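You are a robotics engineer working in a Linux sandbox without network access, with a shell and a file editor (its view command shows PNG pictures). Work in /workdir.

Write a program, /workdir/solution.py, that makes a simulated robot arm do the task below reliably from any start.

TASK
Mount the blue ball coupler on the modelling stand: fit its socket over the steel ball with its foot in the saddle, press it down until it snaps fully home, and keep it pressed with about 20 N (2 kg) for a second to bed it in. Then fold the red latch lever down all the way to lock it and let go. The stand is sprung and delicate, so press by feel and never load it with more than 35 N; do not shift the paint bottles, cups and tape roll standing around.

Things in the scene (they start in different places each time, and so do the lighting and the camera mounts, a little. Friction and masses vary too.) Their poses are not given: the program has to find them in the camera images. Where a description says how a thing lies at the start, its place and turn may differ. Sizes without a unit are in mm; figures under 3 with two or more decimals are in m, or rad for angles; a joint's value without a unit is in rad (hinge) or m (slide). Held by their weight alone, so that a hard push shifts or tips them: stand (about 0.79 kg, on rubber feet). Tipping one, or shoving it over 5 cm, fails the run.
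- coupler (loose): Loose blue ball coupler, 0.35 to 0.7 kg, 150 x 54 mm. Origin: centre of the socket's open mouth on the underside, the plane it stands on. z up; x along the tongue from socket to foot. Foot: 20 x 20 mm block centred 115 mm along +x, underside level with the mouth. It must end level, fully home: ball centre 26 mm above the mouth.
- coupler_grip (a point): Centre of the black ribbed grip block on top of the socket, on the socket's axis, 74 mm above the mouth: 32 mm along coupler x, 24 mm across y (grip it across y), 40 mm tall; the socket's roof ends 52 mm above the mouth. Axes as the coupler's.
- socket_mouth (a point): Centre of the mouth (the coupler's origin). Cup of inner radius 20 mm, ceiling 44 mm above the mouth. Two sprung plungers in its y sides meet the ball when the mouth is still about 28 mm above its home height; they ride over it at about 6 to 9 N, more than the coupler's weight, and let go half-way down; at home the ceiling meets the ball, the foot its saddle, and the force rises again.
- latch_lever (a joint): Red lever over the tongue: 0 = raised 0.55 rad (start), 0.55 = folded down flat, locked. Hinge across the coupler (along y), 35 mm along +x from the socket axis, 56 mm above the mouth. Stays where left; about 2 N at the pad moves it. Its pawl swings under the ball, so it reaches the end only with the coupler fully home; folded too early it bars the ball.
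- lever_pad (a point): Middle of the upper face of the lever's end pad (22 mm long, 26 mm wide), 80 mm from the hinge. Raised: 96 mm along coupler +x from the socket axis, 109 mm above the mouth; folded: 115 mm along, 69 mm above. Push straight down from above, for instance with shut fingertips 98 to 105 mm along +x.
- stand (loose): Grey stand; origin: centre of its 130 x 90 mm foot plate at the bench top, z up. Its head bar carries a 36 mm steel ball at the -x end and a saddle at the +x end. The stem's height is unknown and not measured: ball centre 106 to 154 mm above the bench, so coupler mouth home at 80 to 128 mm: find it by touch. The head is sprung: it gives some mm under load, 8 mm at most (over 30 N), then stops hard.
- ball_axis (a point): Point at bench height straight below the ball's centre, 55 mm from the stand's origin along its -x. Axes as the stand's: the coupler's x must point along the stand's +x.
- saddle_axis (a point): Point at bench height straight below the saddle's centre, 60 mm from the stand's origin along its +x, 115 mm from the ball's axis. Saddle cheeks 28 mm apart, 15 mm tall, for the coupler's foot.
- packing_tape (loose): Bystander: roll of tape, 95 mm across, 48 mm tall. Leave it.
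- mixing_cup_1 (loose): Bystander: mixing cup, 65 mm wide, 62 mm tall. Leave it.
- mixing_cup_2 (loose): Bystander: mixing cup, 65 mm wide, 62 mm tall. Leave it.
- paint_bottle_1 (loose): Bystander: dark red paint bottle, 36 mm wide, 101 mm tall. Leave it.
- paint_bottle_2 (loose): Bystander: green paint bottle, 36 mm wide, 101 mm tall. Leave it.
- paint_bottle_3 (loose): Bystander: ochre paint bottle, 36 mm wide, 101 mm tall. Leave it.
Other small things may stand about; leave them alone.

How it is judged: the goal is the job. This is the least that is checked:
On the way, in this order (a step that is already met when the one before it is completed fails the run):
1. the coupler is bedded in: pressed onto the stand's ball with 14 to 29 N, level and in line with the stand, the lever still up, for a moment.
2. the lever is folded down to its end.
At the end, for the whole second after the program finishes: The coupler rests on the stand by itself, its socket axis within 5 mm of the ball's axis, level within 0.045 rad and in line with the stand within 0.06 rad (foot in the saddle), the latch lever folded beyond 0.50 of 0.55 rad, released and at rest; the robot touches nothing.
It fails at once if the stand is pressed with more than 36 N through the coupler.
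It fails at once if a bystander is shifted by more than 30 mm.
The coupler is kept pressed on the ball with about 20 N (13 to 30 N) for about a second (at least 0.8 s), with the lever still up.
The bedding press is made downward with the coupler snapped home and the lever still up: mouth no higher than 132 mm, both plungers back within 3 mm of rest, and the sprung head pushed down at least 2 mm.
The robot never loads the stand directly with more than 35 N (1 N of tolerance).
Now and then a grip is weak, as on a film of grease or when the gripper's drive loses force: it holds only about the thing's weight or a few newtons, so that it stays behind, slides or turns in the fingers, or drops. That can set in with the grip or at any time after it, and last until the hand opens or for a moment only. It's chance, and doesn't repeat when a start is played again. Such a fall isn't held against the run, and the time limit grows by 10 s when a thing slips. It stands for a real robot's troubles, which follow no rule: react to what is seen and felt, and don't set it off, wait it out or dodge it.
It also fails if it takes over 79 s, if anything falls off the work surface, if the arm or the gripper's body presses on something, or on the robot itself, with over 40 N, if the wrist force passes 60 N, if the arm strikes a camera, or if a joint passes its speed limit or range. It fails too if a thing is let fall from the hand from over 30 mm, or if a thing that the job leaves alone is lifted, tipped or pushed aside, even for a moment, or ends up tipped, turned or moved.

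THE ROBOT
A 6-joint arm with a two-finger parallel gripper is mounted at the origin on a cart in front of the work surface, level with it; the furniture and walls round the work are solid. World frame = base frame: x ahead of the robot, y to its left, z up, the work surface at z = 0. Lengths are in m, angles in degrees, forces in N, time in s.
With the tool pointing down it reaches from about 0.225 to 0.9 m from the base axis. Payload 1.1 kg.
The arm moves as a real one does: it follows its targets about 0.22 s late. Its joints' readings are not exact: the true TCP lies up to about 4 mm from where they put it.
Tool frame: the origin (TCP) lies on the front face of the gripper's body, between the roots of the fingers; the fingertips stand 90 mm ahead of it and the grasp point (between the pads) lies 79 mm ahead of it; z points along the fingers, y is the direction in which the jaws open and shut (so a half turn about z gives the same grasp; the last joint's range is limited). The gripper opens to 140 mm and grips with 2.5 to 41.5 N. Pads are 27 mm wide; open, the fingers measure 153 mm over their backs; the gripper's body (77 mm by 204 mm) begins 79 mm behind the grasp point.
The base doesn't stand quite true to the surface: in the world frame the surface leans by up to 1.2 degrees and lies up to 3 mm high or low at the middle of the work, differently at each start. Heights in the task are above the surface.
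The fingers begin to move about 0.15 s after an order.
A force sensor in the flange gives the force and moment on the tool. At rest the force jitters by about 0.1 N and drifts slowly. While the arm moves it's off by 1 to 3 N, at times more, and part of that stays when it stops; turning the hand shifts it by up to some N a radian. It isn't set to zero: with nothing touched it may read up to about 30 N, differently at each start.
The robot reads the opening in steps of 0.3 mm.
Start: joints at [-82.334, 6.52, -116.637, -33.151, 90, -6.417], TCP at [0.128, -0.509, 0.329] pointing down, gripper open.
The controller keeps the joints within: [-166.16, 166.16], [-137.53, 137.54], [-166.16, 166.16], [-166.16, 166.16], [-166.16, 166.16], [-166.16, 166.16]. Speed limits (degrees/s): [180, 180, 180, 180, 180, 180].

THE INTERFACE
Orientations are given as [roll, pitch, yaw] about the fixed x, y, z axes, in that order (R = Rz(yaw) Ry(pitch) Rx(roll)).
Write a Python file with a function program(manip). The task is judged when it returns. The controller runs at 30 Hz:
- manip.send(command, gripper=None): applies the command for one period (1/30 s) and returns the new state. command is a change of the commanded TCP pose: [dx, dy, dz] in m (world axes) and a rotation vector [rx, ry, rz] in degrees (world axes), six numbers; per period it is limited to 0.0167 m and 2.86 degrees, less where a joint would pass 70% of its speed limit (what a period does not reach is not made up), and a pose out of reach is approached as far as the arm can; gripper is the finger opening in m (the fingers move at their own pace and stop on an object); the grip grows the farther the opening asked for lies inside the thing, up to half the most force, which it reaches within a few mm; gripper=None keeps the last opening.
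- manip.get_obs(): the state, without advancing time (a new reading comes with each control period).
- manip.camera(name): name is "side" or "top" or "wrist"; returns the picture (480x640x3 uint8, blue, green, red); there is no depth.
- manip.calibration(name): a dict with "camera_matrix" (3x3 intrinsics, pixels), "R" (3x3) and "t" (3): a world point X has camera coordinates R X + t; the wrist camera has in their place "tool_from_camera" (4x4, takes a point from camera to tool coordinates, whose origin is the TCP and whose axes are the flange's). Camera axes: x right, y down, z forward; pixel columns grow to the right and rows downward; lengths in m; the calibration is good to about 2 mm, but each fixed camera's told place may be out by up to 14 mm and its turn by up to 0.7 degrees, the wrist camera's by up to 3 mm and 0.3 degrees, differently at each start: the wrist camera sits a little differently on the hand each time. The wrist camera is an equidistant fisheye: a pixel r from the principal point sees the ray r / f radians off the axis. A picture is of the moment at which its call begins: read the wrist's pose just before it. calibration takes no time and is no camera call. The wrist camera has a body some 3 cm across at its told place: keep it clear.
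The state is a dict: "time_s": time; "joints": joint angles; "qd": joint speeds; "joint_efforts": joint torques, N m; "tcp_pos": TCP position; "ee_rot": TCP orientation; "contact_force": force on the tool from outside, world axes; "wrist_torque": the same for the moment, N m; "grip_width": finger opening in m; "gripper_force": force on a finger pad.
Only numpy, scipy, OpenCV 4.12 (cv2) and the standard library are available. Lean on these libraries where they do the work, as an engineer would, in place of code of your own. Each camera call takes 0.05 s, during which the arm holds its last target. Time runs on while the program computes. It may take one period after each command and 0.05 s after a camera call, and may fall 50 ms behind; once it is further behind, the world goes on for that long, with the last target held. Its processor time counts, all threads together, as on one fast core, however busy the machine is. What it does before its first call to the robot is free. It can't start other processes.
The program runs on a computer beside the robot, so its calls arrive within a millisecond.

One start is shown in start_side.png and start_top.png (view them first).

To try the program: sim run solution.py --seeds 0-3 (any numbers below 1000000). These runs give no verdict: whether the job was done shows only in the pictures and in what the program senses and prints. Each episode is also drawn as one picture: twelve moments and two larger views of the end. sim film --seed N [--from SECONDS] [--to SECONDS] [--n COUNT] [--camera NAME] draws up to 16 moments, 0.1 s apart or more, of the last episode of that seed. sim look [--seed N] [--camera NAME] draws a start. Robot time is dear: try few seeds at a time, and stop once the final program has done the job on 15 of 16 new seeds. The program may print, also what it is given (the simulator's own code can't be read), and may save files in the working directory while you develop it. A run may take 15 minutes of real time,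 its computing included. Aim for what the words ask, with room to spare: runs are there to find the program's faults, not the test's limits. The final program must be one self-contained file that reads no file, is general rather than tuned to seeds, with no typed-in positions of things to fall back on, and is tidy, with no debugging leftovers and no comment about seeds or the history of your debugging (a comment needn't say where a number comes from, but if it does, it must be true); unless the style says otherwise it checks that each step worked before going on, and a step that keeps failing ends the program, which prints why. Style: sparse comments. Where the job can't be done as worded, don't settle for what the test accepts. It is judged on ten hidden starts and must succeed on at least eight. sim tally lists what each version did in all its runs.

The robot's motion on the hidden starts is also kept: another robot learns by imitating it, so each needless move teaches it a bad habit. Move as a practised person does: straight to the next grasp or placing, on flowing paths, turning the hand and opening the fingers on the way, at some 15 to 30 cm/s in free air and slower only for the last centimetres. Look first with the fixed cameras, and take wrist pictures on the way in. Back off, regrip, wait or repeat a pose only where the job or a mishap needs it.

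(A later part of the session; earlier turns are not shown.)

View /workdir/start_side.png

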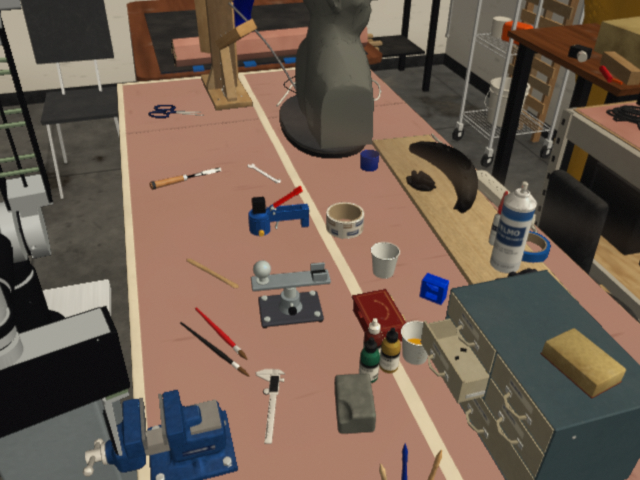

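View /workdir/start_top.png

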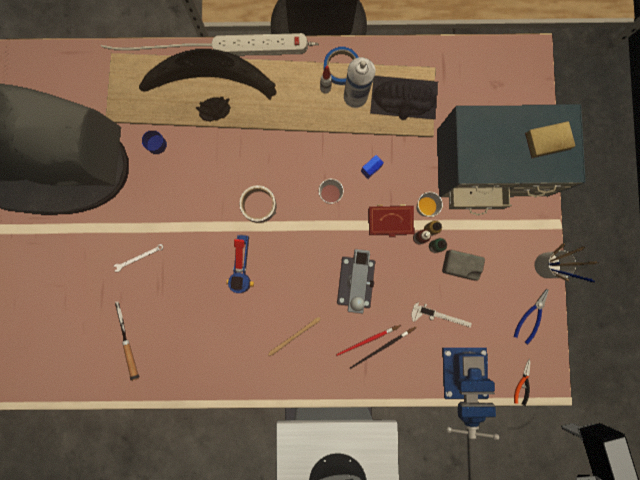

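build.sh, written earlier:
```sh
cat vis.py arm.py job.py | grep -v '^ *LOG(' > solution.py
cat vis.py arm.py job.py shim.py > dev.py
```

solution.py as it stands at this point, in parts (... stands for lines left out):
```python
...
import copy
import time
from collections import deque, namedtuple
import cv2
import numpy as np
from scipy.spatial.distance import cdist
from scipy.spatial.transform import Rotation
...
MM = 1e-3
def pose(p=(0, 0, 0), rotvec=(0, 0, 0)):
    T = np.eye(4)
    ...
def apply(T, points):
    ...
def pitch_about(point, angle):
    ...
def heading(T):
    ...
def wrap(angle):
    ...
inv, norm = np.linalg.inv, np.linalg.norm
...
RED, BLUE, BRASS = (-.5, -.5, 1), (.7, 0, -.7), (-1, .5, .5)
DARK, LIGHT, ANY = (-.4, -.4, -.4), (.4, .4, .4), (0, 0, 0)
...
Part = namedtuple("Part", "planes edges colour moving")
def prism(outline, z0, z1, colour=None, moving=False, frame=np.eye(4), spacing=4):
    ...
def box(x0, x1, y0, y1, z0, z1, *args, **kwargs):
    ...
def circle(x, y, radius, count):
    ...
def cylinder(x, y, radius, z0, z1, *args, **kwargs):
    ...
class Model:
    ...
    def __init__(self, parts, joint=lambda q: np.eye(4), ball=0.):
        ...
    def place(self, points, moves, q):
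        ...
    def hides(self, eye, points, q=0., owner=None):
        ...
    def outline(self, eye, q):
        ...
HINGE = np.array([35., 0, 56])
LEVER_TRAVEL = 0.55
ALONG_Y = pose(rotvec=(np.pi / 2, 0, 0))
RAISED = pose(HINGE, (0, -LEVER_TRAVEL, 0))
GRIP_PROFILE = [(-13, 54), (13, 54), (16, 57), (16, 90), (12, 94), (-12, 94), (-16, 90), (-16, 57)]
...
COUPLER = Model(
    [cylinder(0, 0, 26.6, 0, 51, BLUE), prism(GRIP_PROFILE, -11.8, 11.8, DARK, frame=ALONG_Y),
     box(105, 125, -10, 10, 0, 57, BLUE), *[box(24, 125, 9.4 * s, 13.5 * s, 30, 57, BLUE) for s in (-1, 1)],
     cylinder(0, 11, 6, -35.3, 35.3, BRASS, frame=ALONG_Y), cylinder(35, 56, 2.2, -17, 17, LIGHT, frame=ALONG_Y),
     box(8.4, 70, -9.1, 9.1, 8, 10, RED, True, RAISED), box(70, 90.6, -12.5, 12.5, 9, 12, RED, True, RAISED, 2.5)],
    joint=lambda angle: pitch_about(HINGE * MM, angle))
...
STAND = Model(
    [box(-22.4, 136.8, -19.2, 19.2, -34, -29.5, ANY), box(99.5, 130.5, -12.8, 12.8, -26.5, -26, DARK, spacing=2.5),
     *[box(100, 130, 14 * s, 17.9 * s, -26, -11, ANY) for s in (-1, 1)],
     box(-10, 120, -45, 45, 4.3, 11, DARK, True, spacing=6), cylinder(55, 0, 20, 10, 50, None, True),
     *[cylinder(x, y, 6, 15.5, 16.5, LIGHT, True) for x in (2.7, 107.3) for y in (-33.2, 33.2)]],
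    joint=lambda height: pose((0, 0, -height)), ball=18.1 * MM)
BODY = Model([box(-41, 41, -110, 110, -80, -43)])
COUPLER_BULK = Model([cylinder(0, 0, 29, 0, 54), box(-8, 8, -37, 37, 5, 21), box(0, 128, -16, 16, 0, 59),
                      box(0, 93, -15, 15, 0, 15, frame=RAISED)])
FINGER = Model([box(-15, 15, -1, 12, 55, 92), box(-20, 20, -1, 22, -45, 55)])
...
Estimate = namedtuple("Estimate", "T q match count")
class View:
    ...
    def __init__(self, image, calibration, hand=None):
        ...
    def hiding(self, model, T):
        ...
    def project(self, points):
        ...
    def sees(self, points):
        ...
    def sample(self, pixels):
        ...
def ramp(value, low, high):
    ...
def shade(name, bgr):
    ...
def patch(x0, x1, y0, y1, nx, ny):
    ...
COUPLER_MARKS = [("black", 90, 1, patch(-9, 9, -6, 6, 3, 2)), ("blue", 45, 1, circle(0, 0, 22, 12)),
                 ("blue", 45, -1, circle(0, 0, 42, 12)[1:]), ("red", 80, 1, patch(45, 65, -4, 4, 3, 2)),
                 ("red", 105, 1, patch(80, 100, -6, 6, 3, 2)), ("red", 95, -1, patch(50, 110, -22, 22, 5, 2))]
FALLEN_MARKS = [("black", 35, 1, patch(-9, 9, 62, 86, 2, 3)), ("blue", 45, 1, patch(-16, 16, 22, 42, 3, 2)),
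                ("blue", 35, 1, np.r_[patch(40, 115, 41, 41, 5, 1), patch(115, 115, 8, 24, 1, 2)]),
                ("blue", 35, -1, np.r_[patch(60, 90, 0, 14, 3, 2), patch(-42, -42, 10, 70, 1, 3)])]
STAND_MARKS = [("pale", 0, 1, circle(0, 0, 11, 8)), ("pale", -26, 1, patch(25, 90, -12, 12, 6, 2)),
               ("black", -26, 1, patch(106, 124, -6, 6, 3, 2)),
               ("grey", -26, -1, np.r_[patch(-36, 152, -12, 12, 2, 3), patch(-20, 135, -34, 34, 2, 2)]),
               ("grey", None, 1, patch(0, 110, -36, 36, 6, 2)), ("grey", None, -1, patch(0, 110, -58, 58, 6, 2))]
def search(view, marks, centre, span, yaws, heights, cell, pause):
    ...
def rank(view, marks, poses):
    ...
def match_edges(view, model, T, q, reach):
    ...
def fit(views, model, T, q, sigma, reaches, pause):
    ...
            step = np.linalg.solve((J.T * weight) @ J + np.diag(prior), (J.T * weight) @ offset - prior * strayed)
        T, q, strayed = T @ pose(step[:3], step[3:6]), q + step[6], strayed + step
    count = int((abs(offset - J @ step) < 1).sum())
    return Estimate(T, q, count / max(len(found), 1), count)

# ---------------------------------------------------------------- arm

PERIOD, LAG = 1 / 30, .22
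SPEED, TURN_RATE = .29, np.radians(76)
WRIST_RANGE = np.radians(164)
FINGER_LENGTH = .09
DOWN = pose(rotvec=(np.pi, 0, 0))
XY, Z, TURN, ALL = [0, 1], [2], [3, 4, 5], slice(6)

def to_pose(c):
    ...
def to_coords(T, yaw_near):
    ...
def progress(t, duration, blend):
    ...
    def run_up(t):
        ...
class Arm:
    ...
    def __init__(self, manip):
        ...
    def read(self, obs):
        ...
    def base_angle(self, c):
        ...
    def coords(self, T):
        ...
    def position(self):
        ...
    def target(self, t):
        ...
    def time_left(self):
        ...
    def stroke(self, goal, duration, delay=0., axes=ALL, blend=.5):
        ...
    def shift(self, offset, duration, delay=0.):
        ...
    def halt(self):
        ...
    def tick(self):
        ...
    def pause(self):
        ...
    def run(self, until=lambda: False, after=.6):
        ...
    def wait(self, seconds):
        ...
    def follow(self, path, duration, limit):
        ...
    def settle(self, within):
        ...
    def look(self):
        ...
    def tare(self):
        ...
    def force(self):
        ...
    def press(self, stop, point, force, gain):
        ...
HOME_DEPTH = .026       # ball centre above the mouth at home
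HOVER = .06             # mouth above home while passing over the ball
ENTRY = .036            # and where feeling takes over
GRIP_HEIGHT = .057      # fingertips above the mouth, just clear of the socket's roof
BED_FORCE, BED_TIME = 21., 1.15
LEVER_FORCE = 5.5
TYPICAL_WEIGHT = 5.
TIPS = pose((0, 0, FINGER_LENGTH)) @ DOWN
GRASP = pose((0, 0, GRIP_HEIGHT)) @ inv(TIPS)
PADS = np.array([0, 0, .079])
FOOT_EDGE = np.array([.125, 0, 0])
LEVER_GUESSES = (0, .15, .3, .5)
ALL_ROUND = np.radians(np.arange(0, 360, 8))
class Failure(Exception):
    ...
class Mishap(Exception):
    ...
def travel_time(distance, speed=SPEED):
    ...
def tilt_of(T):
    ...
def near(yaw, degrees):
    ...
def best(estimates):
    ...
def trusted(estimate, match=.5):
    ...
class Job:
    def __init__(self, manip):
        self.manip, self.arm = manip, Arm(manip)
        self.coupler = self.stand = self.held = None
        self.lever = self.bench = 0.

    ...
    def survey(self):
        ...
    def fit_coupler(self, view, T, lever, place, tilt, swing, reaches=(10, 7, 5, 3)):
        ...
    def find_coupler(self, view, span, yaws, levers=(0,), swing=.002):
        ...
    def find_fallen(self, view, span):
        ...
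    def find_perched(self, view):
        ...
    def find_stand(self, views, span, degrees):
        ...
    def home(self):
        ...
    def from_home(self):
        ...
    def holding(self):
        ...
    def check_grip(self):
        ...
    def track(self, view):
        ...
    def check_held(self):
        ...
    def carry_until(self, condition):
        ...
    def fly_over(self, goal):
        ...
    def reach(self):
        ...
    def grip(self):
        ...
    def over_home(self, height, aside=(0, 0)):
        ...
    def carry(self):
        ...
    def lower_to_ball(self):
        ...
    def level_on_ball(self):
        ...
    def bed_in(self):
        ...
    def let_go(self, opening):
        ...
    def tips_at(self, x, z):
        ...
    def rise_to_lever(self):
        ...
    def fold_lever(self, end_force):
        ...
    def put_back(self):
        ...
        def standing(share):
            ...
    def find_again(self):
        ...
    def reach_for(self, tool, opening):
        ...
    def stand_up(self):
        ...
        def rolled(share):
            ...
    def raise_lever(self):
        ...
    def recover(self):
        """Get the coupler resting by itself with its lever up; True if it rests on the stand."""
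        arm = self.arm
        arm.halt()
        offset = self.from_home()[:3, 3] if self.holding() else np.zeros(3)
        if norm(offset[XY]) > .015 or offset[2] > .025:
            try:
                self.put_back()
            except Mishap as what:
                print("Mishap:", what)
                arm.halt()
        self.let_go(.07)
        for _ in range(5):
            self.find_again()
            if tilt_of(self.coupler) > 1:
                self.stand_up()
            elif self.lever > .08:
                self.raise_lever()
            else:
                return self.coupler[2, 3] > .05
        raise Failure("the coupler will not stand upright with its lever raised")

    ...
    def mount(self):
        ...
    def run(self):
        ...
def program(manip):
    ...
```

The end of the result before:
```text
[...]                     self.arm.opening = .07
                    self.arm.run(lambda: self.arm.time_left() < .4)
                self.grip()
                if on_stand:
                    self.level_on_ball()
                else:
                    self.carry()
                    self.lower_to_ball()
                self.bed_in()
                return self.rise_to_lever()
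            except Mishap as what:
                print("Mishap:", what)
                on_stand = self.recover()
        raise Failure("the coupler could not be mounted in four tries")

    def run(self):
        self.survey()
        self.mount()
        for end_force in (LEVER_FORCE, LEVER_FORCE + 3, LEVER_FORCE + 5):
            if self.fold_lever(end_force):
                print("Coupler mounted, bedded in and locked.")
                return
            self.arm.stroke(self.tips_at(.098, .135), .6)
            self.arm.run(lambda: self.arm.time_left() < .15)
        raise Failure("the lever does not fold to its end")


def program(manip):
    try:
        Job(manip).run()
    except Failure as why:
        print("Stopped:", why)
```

```bash
cd /workdir; sed -i 's/^PERIOD, LAG = 1 \/ 30, .22/PERIOD = 1 \/ 30/' arm.py; sed -i 's/\[:3, 3\] if self.holding() else/[:3, 3] if arm.watch and self.holding() else/; s/self.coupler = self.stand = self.held = None/self.coupler = self.stand = self.held = self.gripped = None/' job.py; sh build.sh; grep -n -E "LAG|LOG|pickle|open\(" solution.py; sed -n 1,20p solution.py; sim run solution.py --seeds 2000-2007 | grep -v printed
```

```text
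"""Mount the ball coupler on the modelling stand, bed it in and fold the latch lever."""
import copy
import time
from collections import deque, namedtuple

import cv2
import numpy as np
from scipy.spatial.distance import cdist
from scipy.spatial.transform import Rotation

cv2.setNumThreads(1)
MM = 1e-3


def pose(p=(0, 0, 0), rotvec=(0, 0, 0)):
    T = np.eye(4)
    T[:3, :3] = Rotation.from_rotvec(rotvec).as_matrix()
    T[:3, 3] = p
    return T

seed 2000: ran (20.54 s, 0.09 s of it while the program computed)
  peaks (forces smoothed over 0.04 s; joint_speed as a share of its limit): {'wrist_N': 17.65, 'joint_speed': 0.36}
    Mishap: the coupler left the fingers
    Coupler mounted, bedded in and locked.
seed 2001: ran (18.09 s, 0.07 s of it while the program computed)
  peaks (forces smoothed over 0.04 s; joint_speed as a share of its limit): {'wrist_N': 14.86, 'joint_speed': 0.54}
    Coupler mounted, bedded in and locked.
seed 2002: ran (16.76 s, 0.11 s of it while the program computed)
  peaks (forces smoothed over 0.04 s; joint_speed as a share of its limit): {'wrist_N': 15.96, 'joint_speed': 0.26}
    Coupler mounted, bedded in and locked.
seed 2003: ran (17.22 s, 0.1 s of it while the program computed)
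  peaks (forces smoothed over 0.04 s; joint_speed as a share of its limit): {'wrist_N': 16.57, 'joint_speed': 0.38}
    Coupler mounted, bedded in and locked.
seed 2004: ran (16.67 s, 0.17 s of it while the program computed)
  peaks (forces smoothed over 0.04 s; joint_speed as a share of its limit): {'wrist_N': 14.46, 'joint_speed': 0.37}
    Coupler mounted, bedded in and locked.
seed 2005: ran (16.71 s, 0.11 s of it while the program computed)
  peaks (forces smoothed over 0.04 s; joint_speed as a share of its limit): {'wrist_N': 14.73, 'joint_speed': 0.39}
    Coupler mounted, bedded in and locked.
seed 2006: ran (17.02 s, 0.11 s of it while the program computed)
  peaks (forces smoothed over 0.04 s; joint_speed as a share of its limit): {'wrist_N': 16.49, 'joint_speed': 0.27}
    Coupler mounted, bedded in and locked.
seed 2007: ran (17.12 s, 0.15 s of it while the program computed)
  peaks (forces smoothed over 0.04 s; joint_speed as a share of its limit): {'wrist_N': 18.24, 'joint_speed': 0.34}
    Coupler mounted, bedded in and locked.
seed 2000 drawn, picture: /workdir/pics/film_53_2000.png
seed 2001 drawn, picture: /workdir/pics/film_53_2001.png
seed 2002 drawn, picture: /workdir/pics/film_53_2002.png
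seed 2003 drawn, picture: /workdir/pics/film_53_2003.png
seed 2004 drawn, picture: /workdir/pics/film_53_2004.png
seed 2005 drawn, picture: /workdir/pics/film_53_2005.png
seed 2006 drawn, picture: /workdir/pics/film_53_2006.png
seed 2007 drawn, picture: /workdir/pics/film_53_2007.png
8 run
```

```bash
cd /workdir; sim run solution.py --seeds 2008-2015 | grep -v -E "printed|drawn"; sim film --seed 2000 --from 4.3 --to 10.3 --n 16 --camera side; python3 - <<'E'
import cv2,glob,numpy as np
I=[]
for s in range(2000,2016):
    im=cv2.imread(glob.glob('pics/film_*_%d.png'%s)[0]);a=cv2.resize(im[520:620,1010:1130],None,fx=2.2,fy=2.2,interpolation=cv2.INTER_CUBIC);b=im[825:990,215:385];b=cv2.resize(b,(220,220));t=np.hstack([a[:220],b]);cv2.putText(t,str(s),(3,18),0,.6,(255,255,255),2);I.append(t)
cv2.imwrite('d/v.png',np.vstack([np.hstack(I[i:i+4]) for i in range(0,16,4)]))
I=[]
for s in range(2000,2016):
    im=cv2.imread(glob.glob('pics/film_*_%d.png'%s)[0]);a=im[0:225,0:300][70:205,90:240];b=im[450:675,900:1200][70:205,90:240];I.append(cv2.resize(np.hstack([a,b]),None,fx=1.6,fy=1.6,interpolation=cv2.INTER_CUBIC))
cv2.imwrite('d/w.png',np.vstack([np.hstack(I[i:i+4]) for i in range(0,16,4)]))
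E
```

View /workdir/d/v.png

View /workdir/d/w.png

```text
seed 2008: ran (17.44 s, 0.12 s of it while the program computed)
  peaks (forces smoothed over 0.04 s; joint_speed as a share of its limit): {'wrist_N': 16.58, 'joint_speed': 0.29}
    Coupler mounted, bedded in and locked.
seed 2009: ran (16.92 s, 0.12 s of it while the program computed)
  peaks (forces smoothed over 0.04 s; joint_speed as a share of its limit): {'wrist_N': 17.55, 'joint_speed': 0.43}
    Coupler mounted, bedded in and locked.
seed 2010: ran (17.81 s, 0.07 s of it while the program computed)
  peaks (forces smoothed over 0.04 s; joint_speed as a share of its limit): {'wrist_N': 16.12, 'joint_speed': 0.44}
    Coupler mounted, bedded in and locked.
seed 2011: ran (17.3 s, 0.08 s of it while the program computed)
  peaks (forces smoothed over 0.04 s; joint_speed as a share of its limit): {'wrist_N': 15.08, 'joint_speed': 0.55}
    Coupler mounted, bedded in and locked.
seed 2012: ran (16.71 s, 0.12 s of it while the program computed)
  peaks (forces smoothed over 0.04 s; joint_speed as a share of its limit): {'wrist_N': 17.32, 'joint_speed': 0.31}
    Coupler mounted, bedded in and locked.
seed 2013: ran (17.25 s, 0.18 s of it while the program computed)
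  peaks (forces smoothed over 0.04 s; joint_speed as a share of its limit): {'wrist_N': 15.37, 'joint_speed': 0.58}
    Coupler mounted, bedded in and locked.
seed 2014: ran (16.76 s, 0.09 s of it while the program computed)
  peaks (forces smoothed over 0.04 s; joint_speed as a share of its limit): {'wrist_N': 15.96, 'joint_speed': 0.38}
    Coupler mounted, bedded in and locked.
seed 2015: ran (17.62 s, 0.1 s of it while the program computed)
  peaks (forces smoothed over 0.04 s; joint_speed as a share of its limit): {'wrist_N': 18.26, 'joint_speed': 0.26}
    Coupler mounted, bedded in and locked.
8 run
picture: /workdir/pics/part_4_2000.png
```

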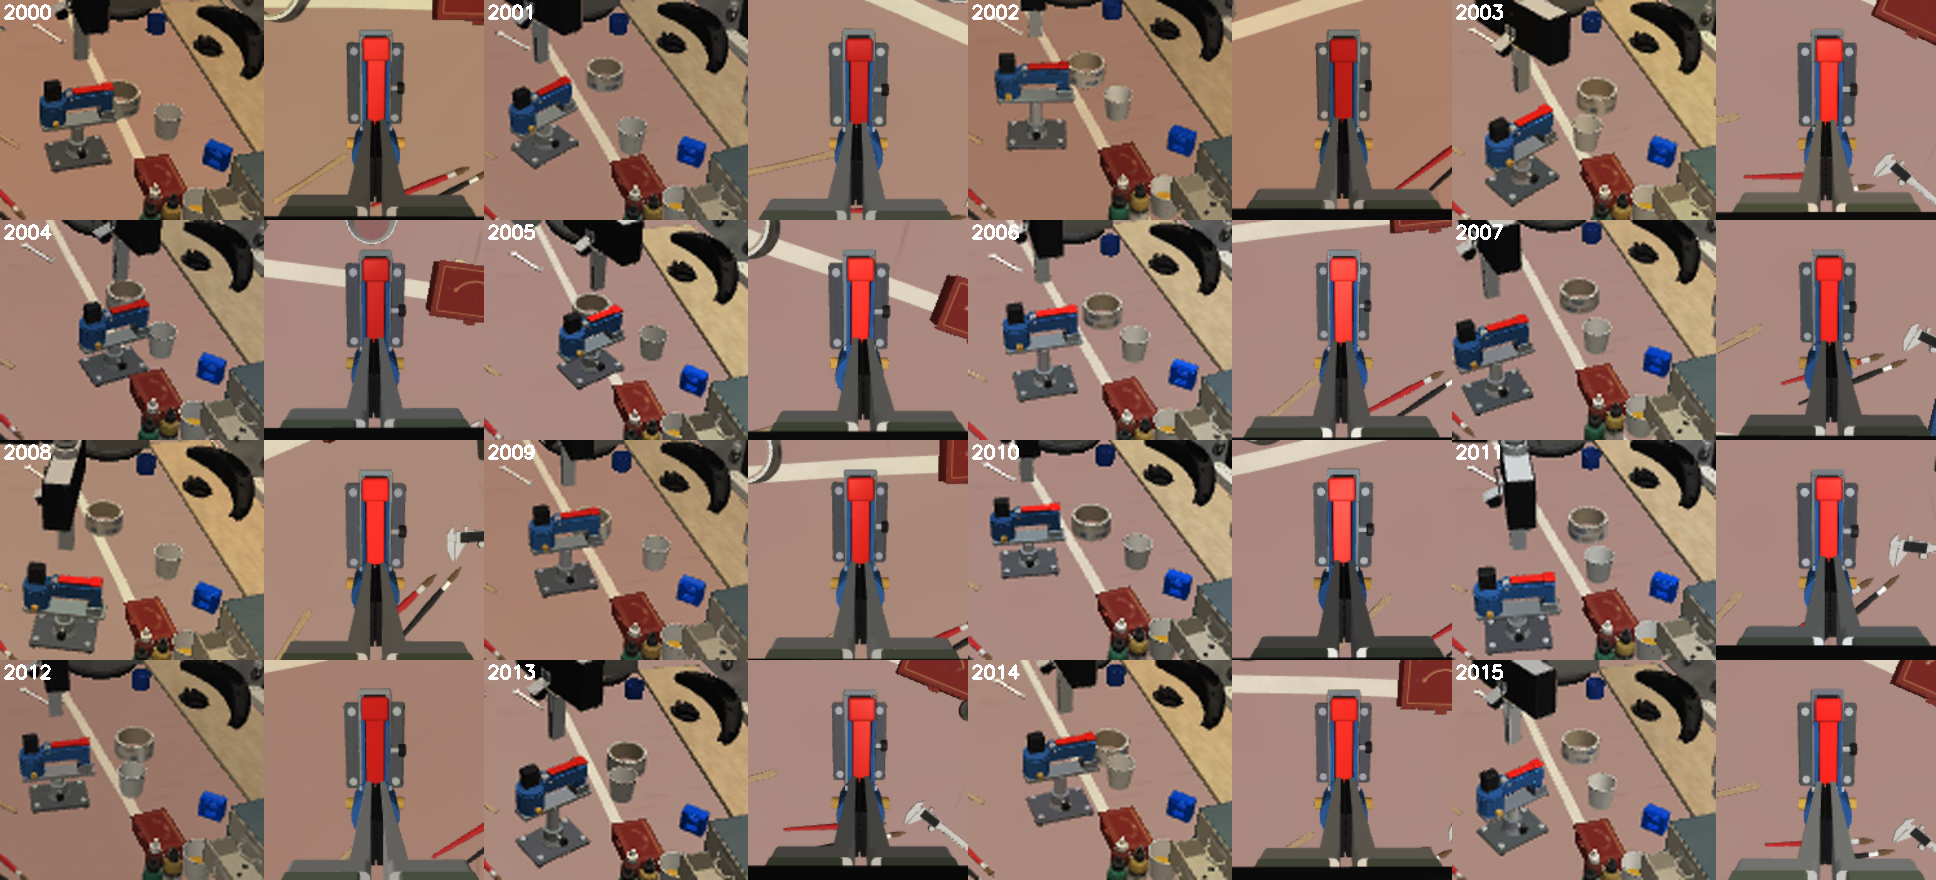

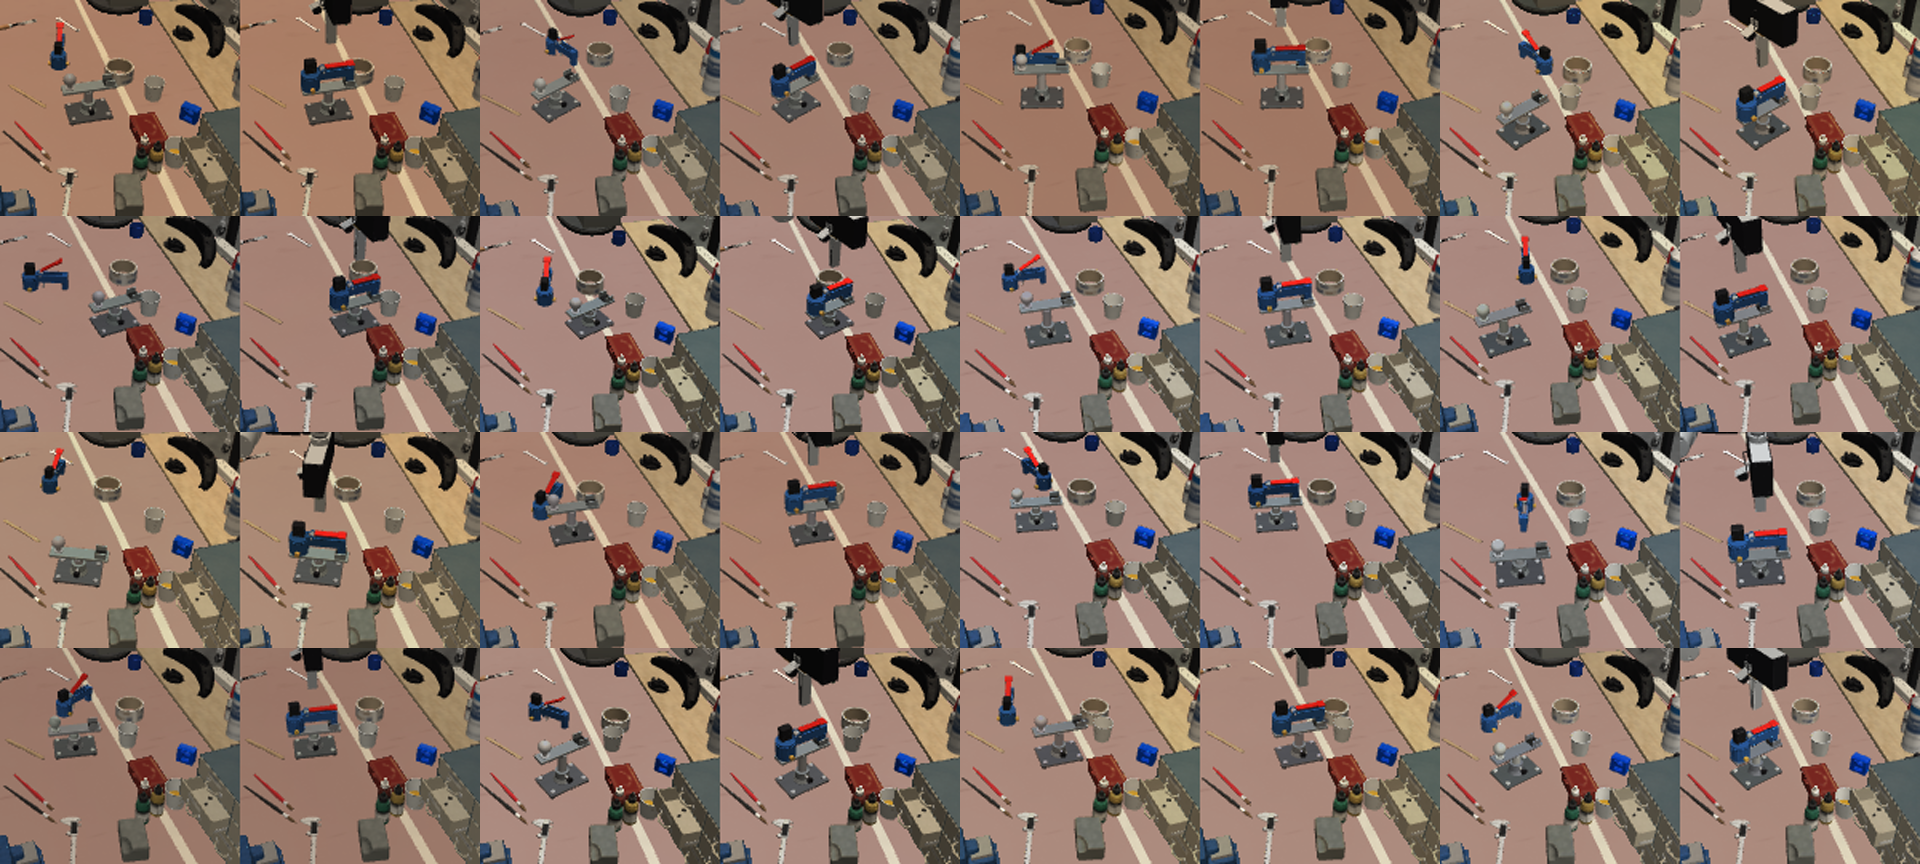

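View /workdir/pics/part_4_2000.png

```bash
cd /workdir; sim tally | tail -30; mkdir -p dev; mv weak_*.py t?.py a[1-4] o.txt ex1.py probe.py idn.py pl.py sp.py vis*.py act.py arm.py job.py shim.py dev.py *.sh dev/; ls; wc -l solution.py
```

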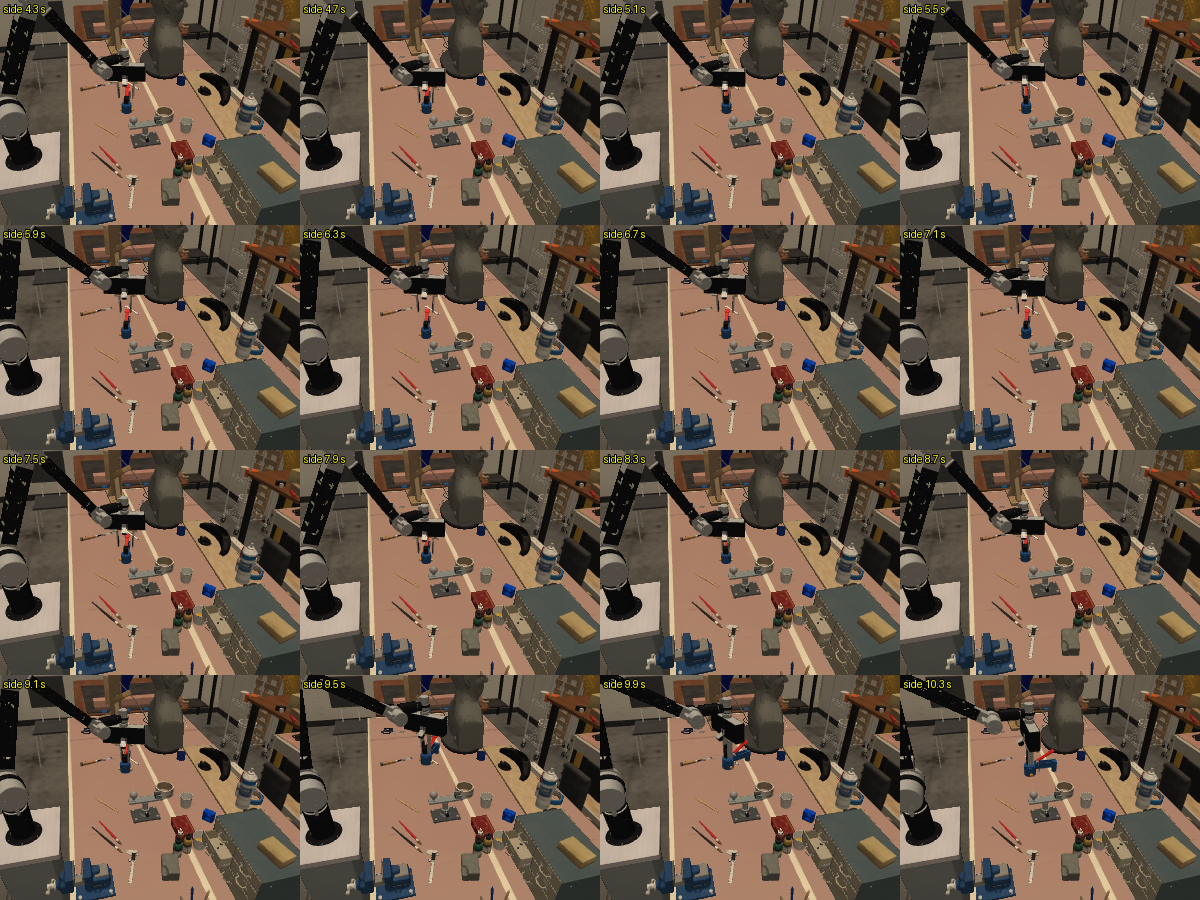

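```text
versions 1-10: 23 runs
version 11, weak_42.py: 1 runs, on seeds 42; peak wrist force 15 N, highest fall 108 mm, largest shift of a thing to be left alone 0 mm
version 12, weak_46.py: 1 runs, on seeds 46; peak wrist force 5 N, highest fall 94 mm, largest shift of a thing to be left alone 0 mm
version 13, weak_45.py: 1 runs, on seeds 45; peak wrist force 16 N, highest fall 0 mm, largest shift of a thing to be left alone 0 mm
version 14, weak_44.py: 1 runs, on seeds 44; peak wrist force 15 N, highest fall 0 mm, largest shift of a thing to be left alone 0 mm
version 15, weak_43.py: 1 runs, on seeds 43; peak wrist force 15 N, highest fall 39 mm, largest shift of a thing to be left alone 0 mm
version 16, dev.py: 12 runs, on seeds 100-111; peak wrist force 21 N, highest fall 0 mm, largest shift of a thing to be left alone 0 mm
version 17, weak_42.py: 1 runs, on seeds 42; peak wrist force 17 N, highest fall 94 mm, largest shift of a thing to be left alone 0 mm
version 18, weak_46.py: 1 runs, on seeds 46; peak wrist force 18 N, highest fall 80 mm, largest shift of a thing to be left alone 5 mm
version 19, weak_112.py: 1 runs, on seeds 112; peak wrist force 15 N, highest fall 0 mm, largest shift of a thing to be left alone 0 mm
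version 20, weak_45.py: 1 runs, on seeds 45; peak wrist force 25 N, highest fall 1 mm, largest shift of a thing to be left alone 0 mm
version 21, weak_44.py: 1 runs, on seeds 44; peak wrist force 18 N, highest fall 24 mm, largest shift of a thing to be left alone 0 mm
version 22, solution.py as it stands: 16 runs, on seeds 2000-2015; peak wrist force 18 N, highest fall 0 mm, largest shift of a thing to be left alone 0 mm
d
dev
pics
solution.py
start_side.png
start_top.png
959 solution.py
```

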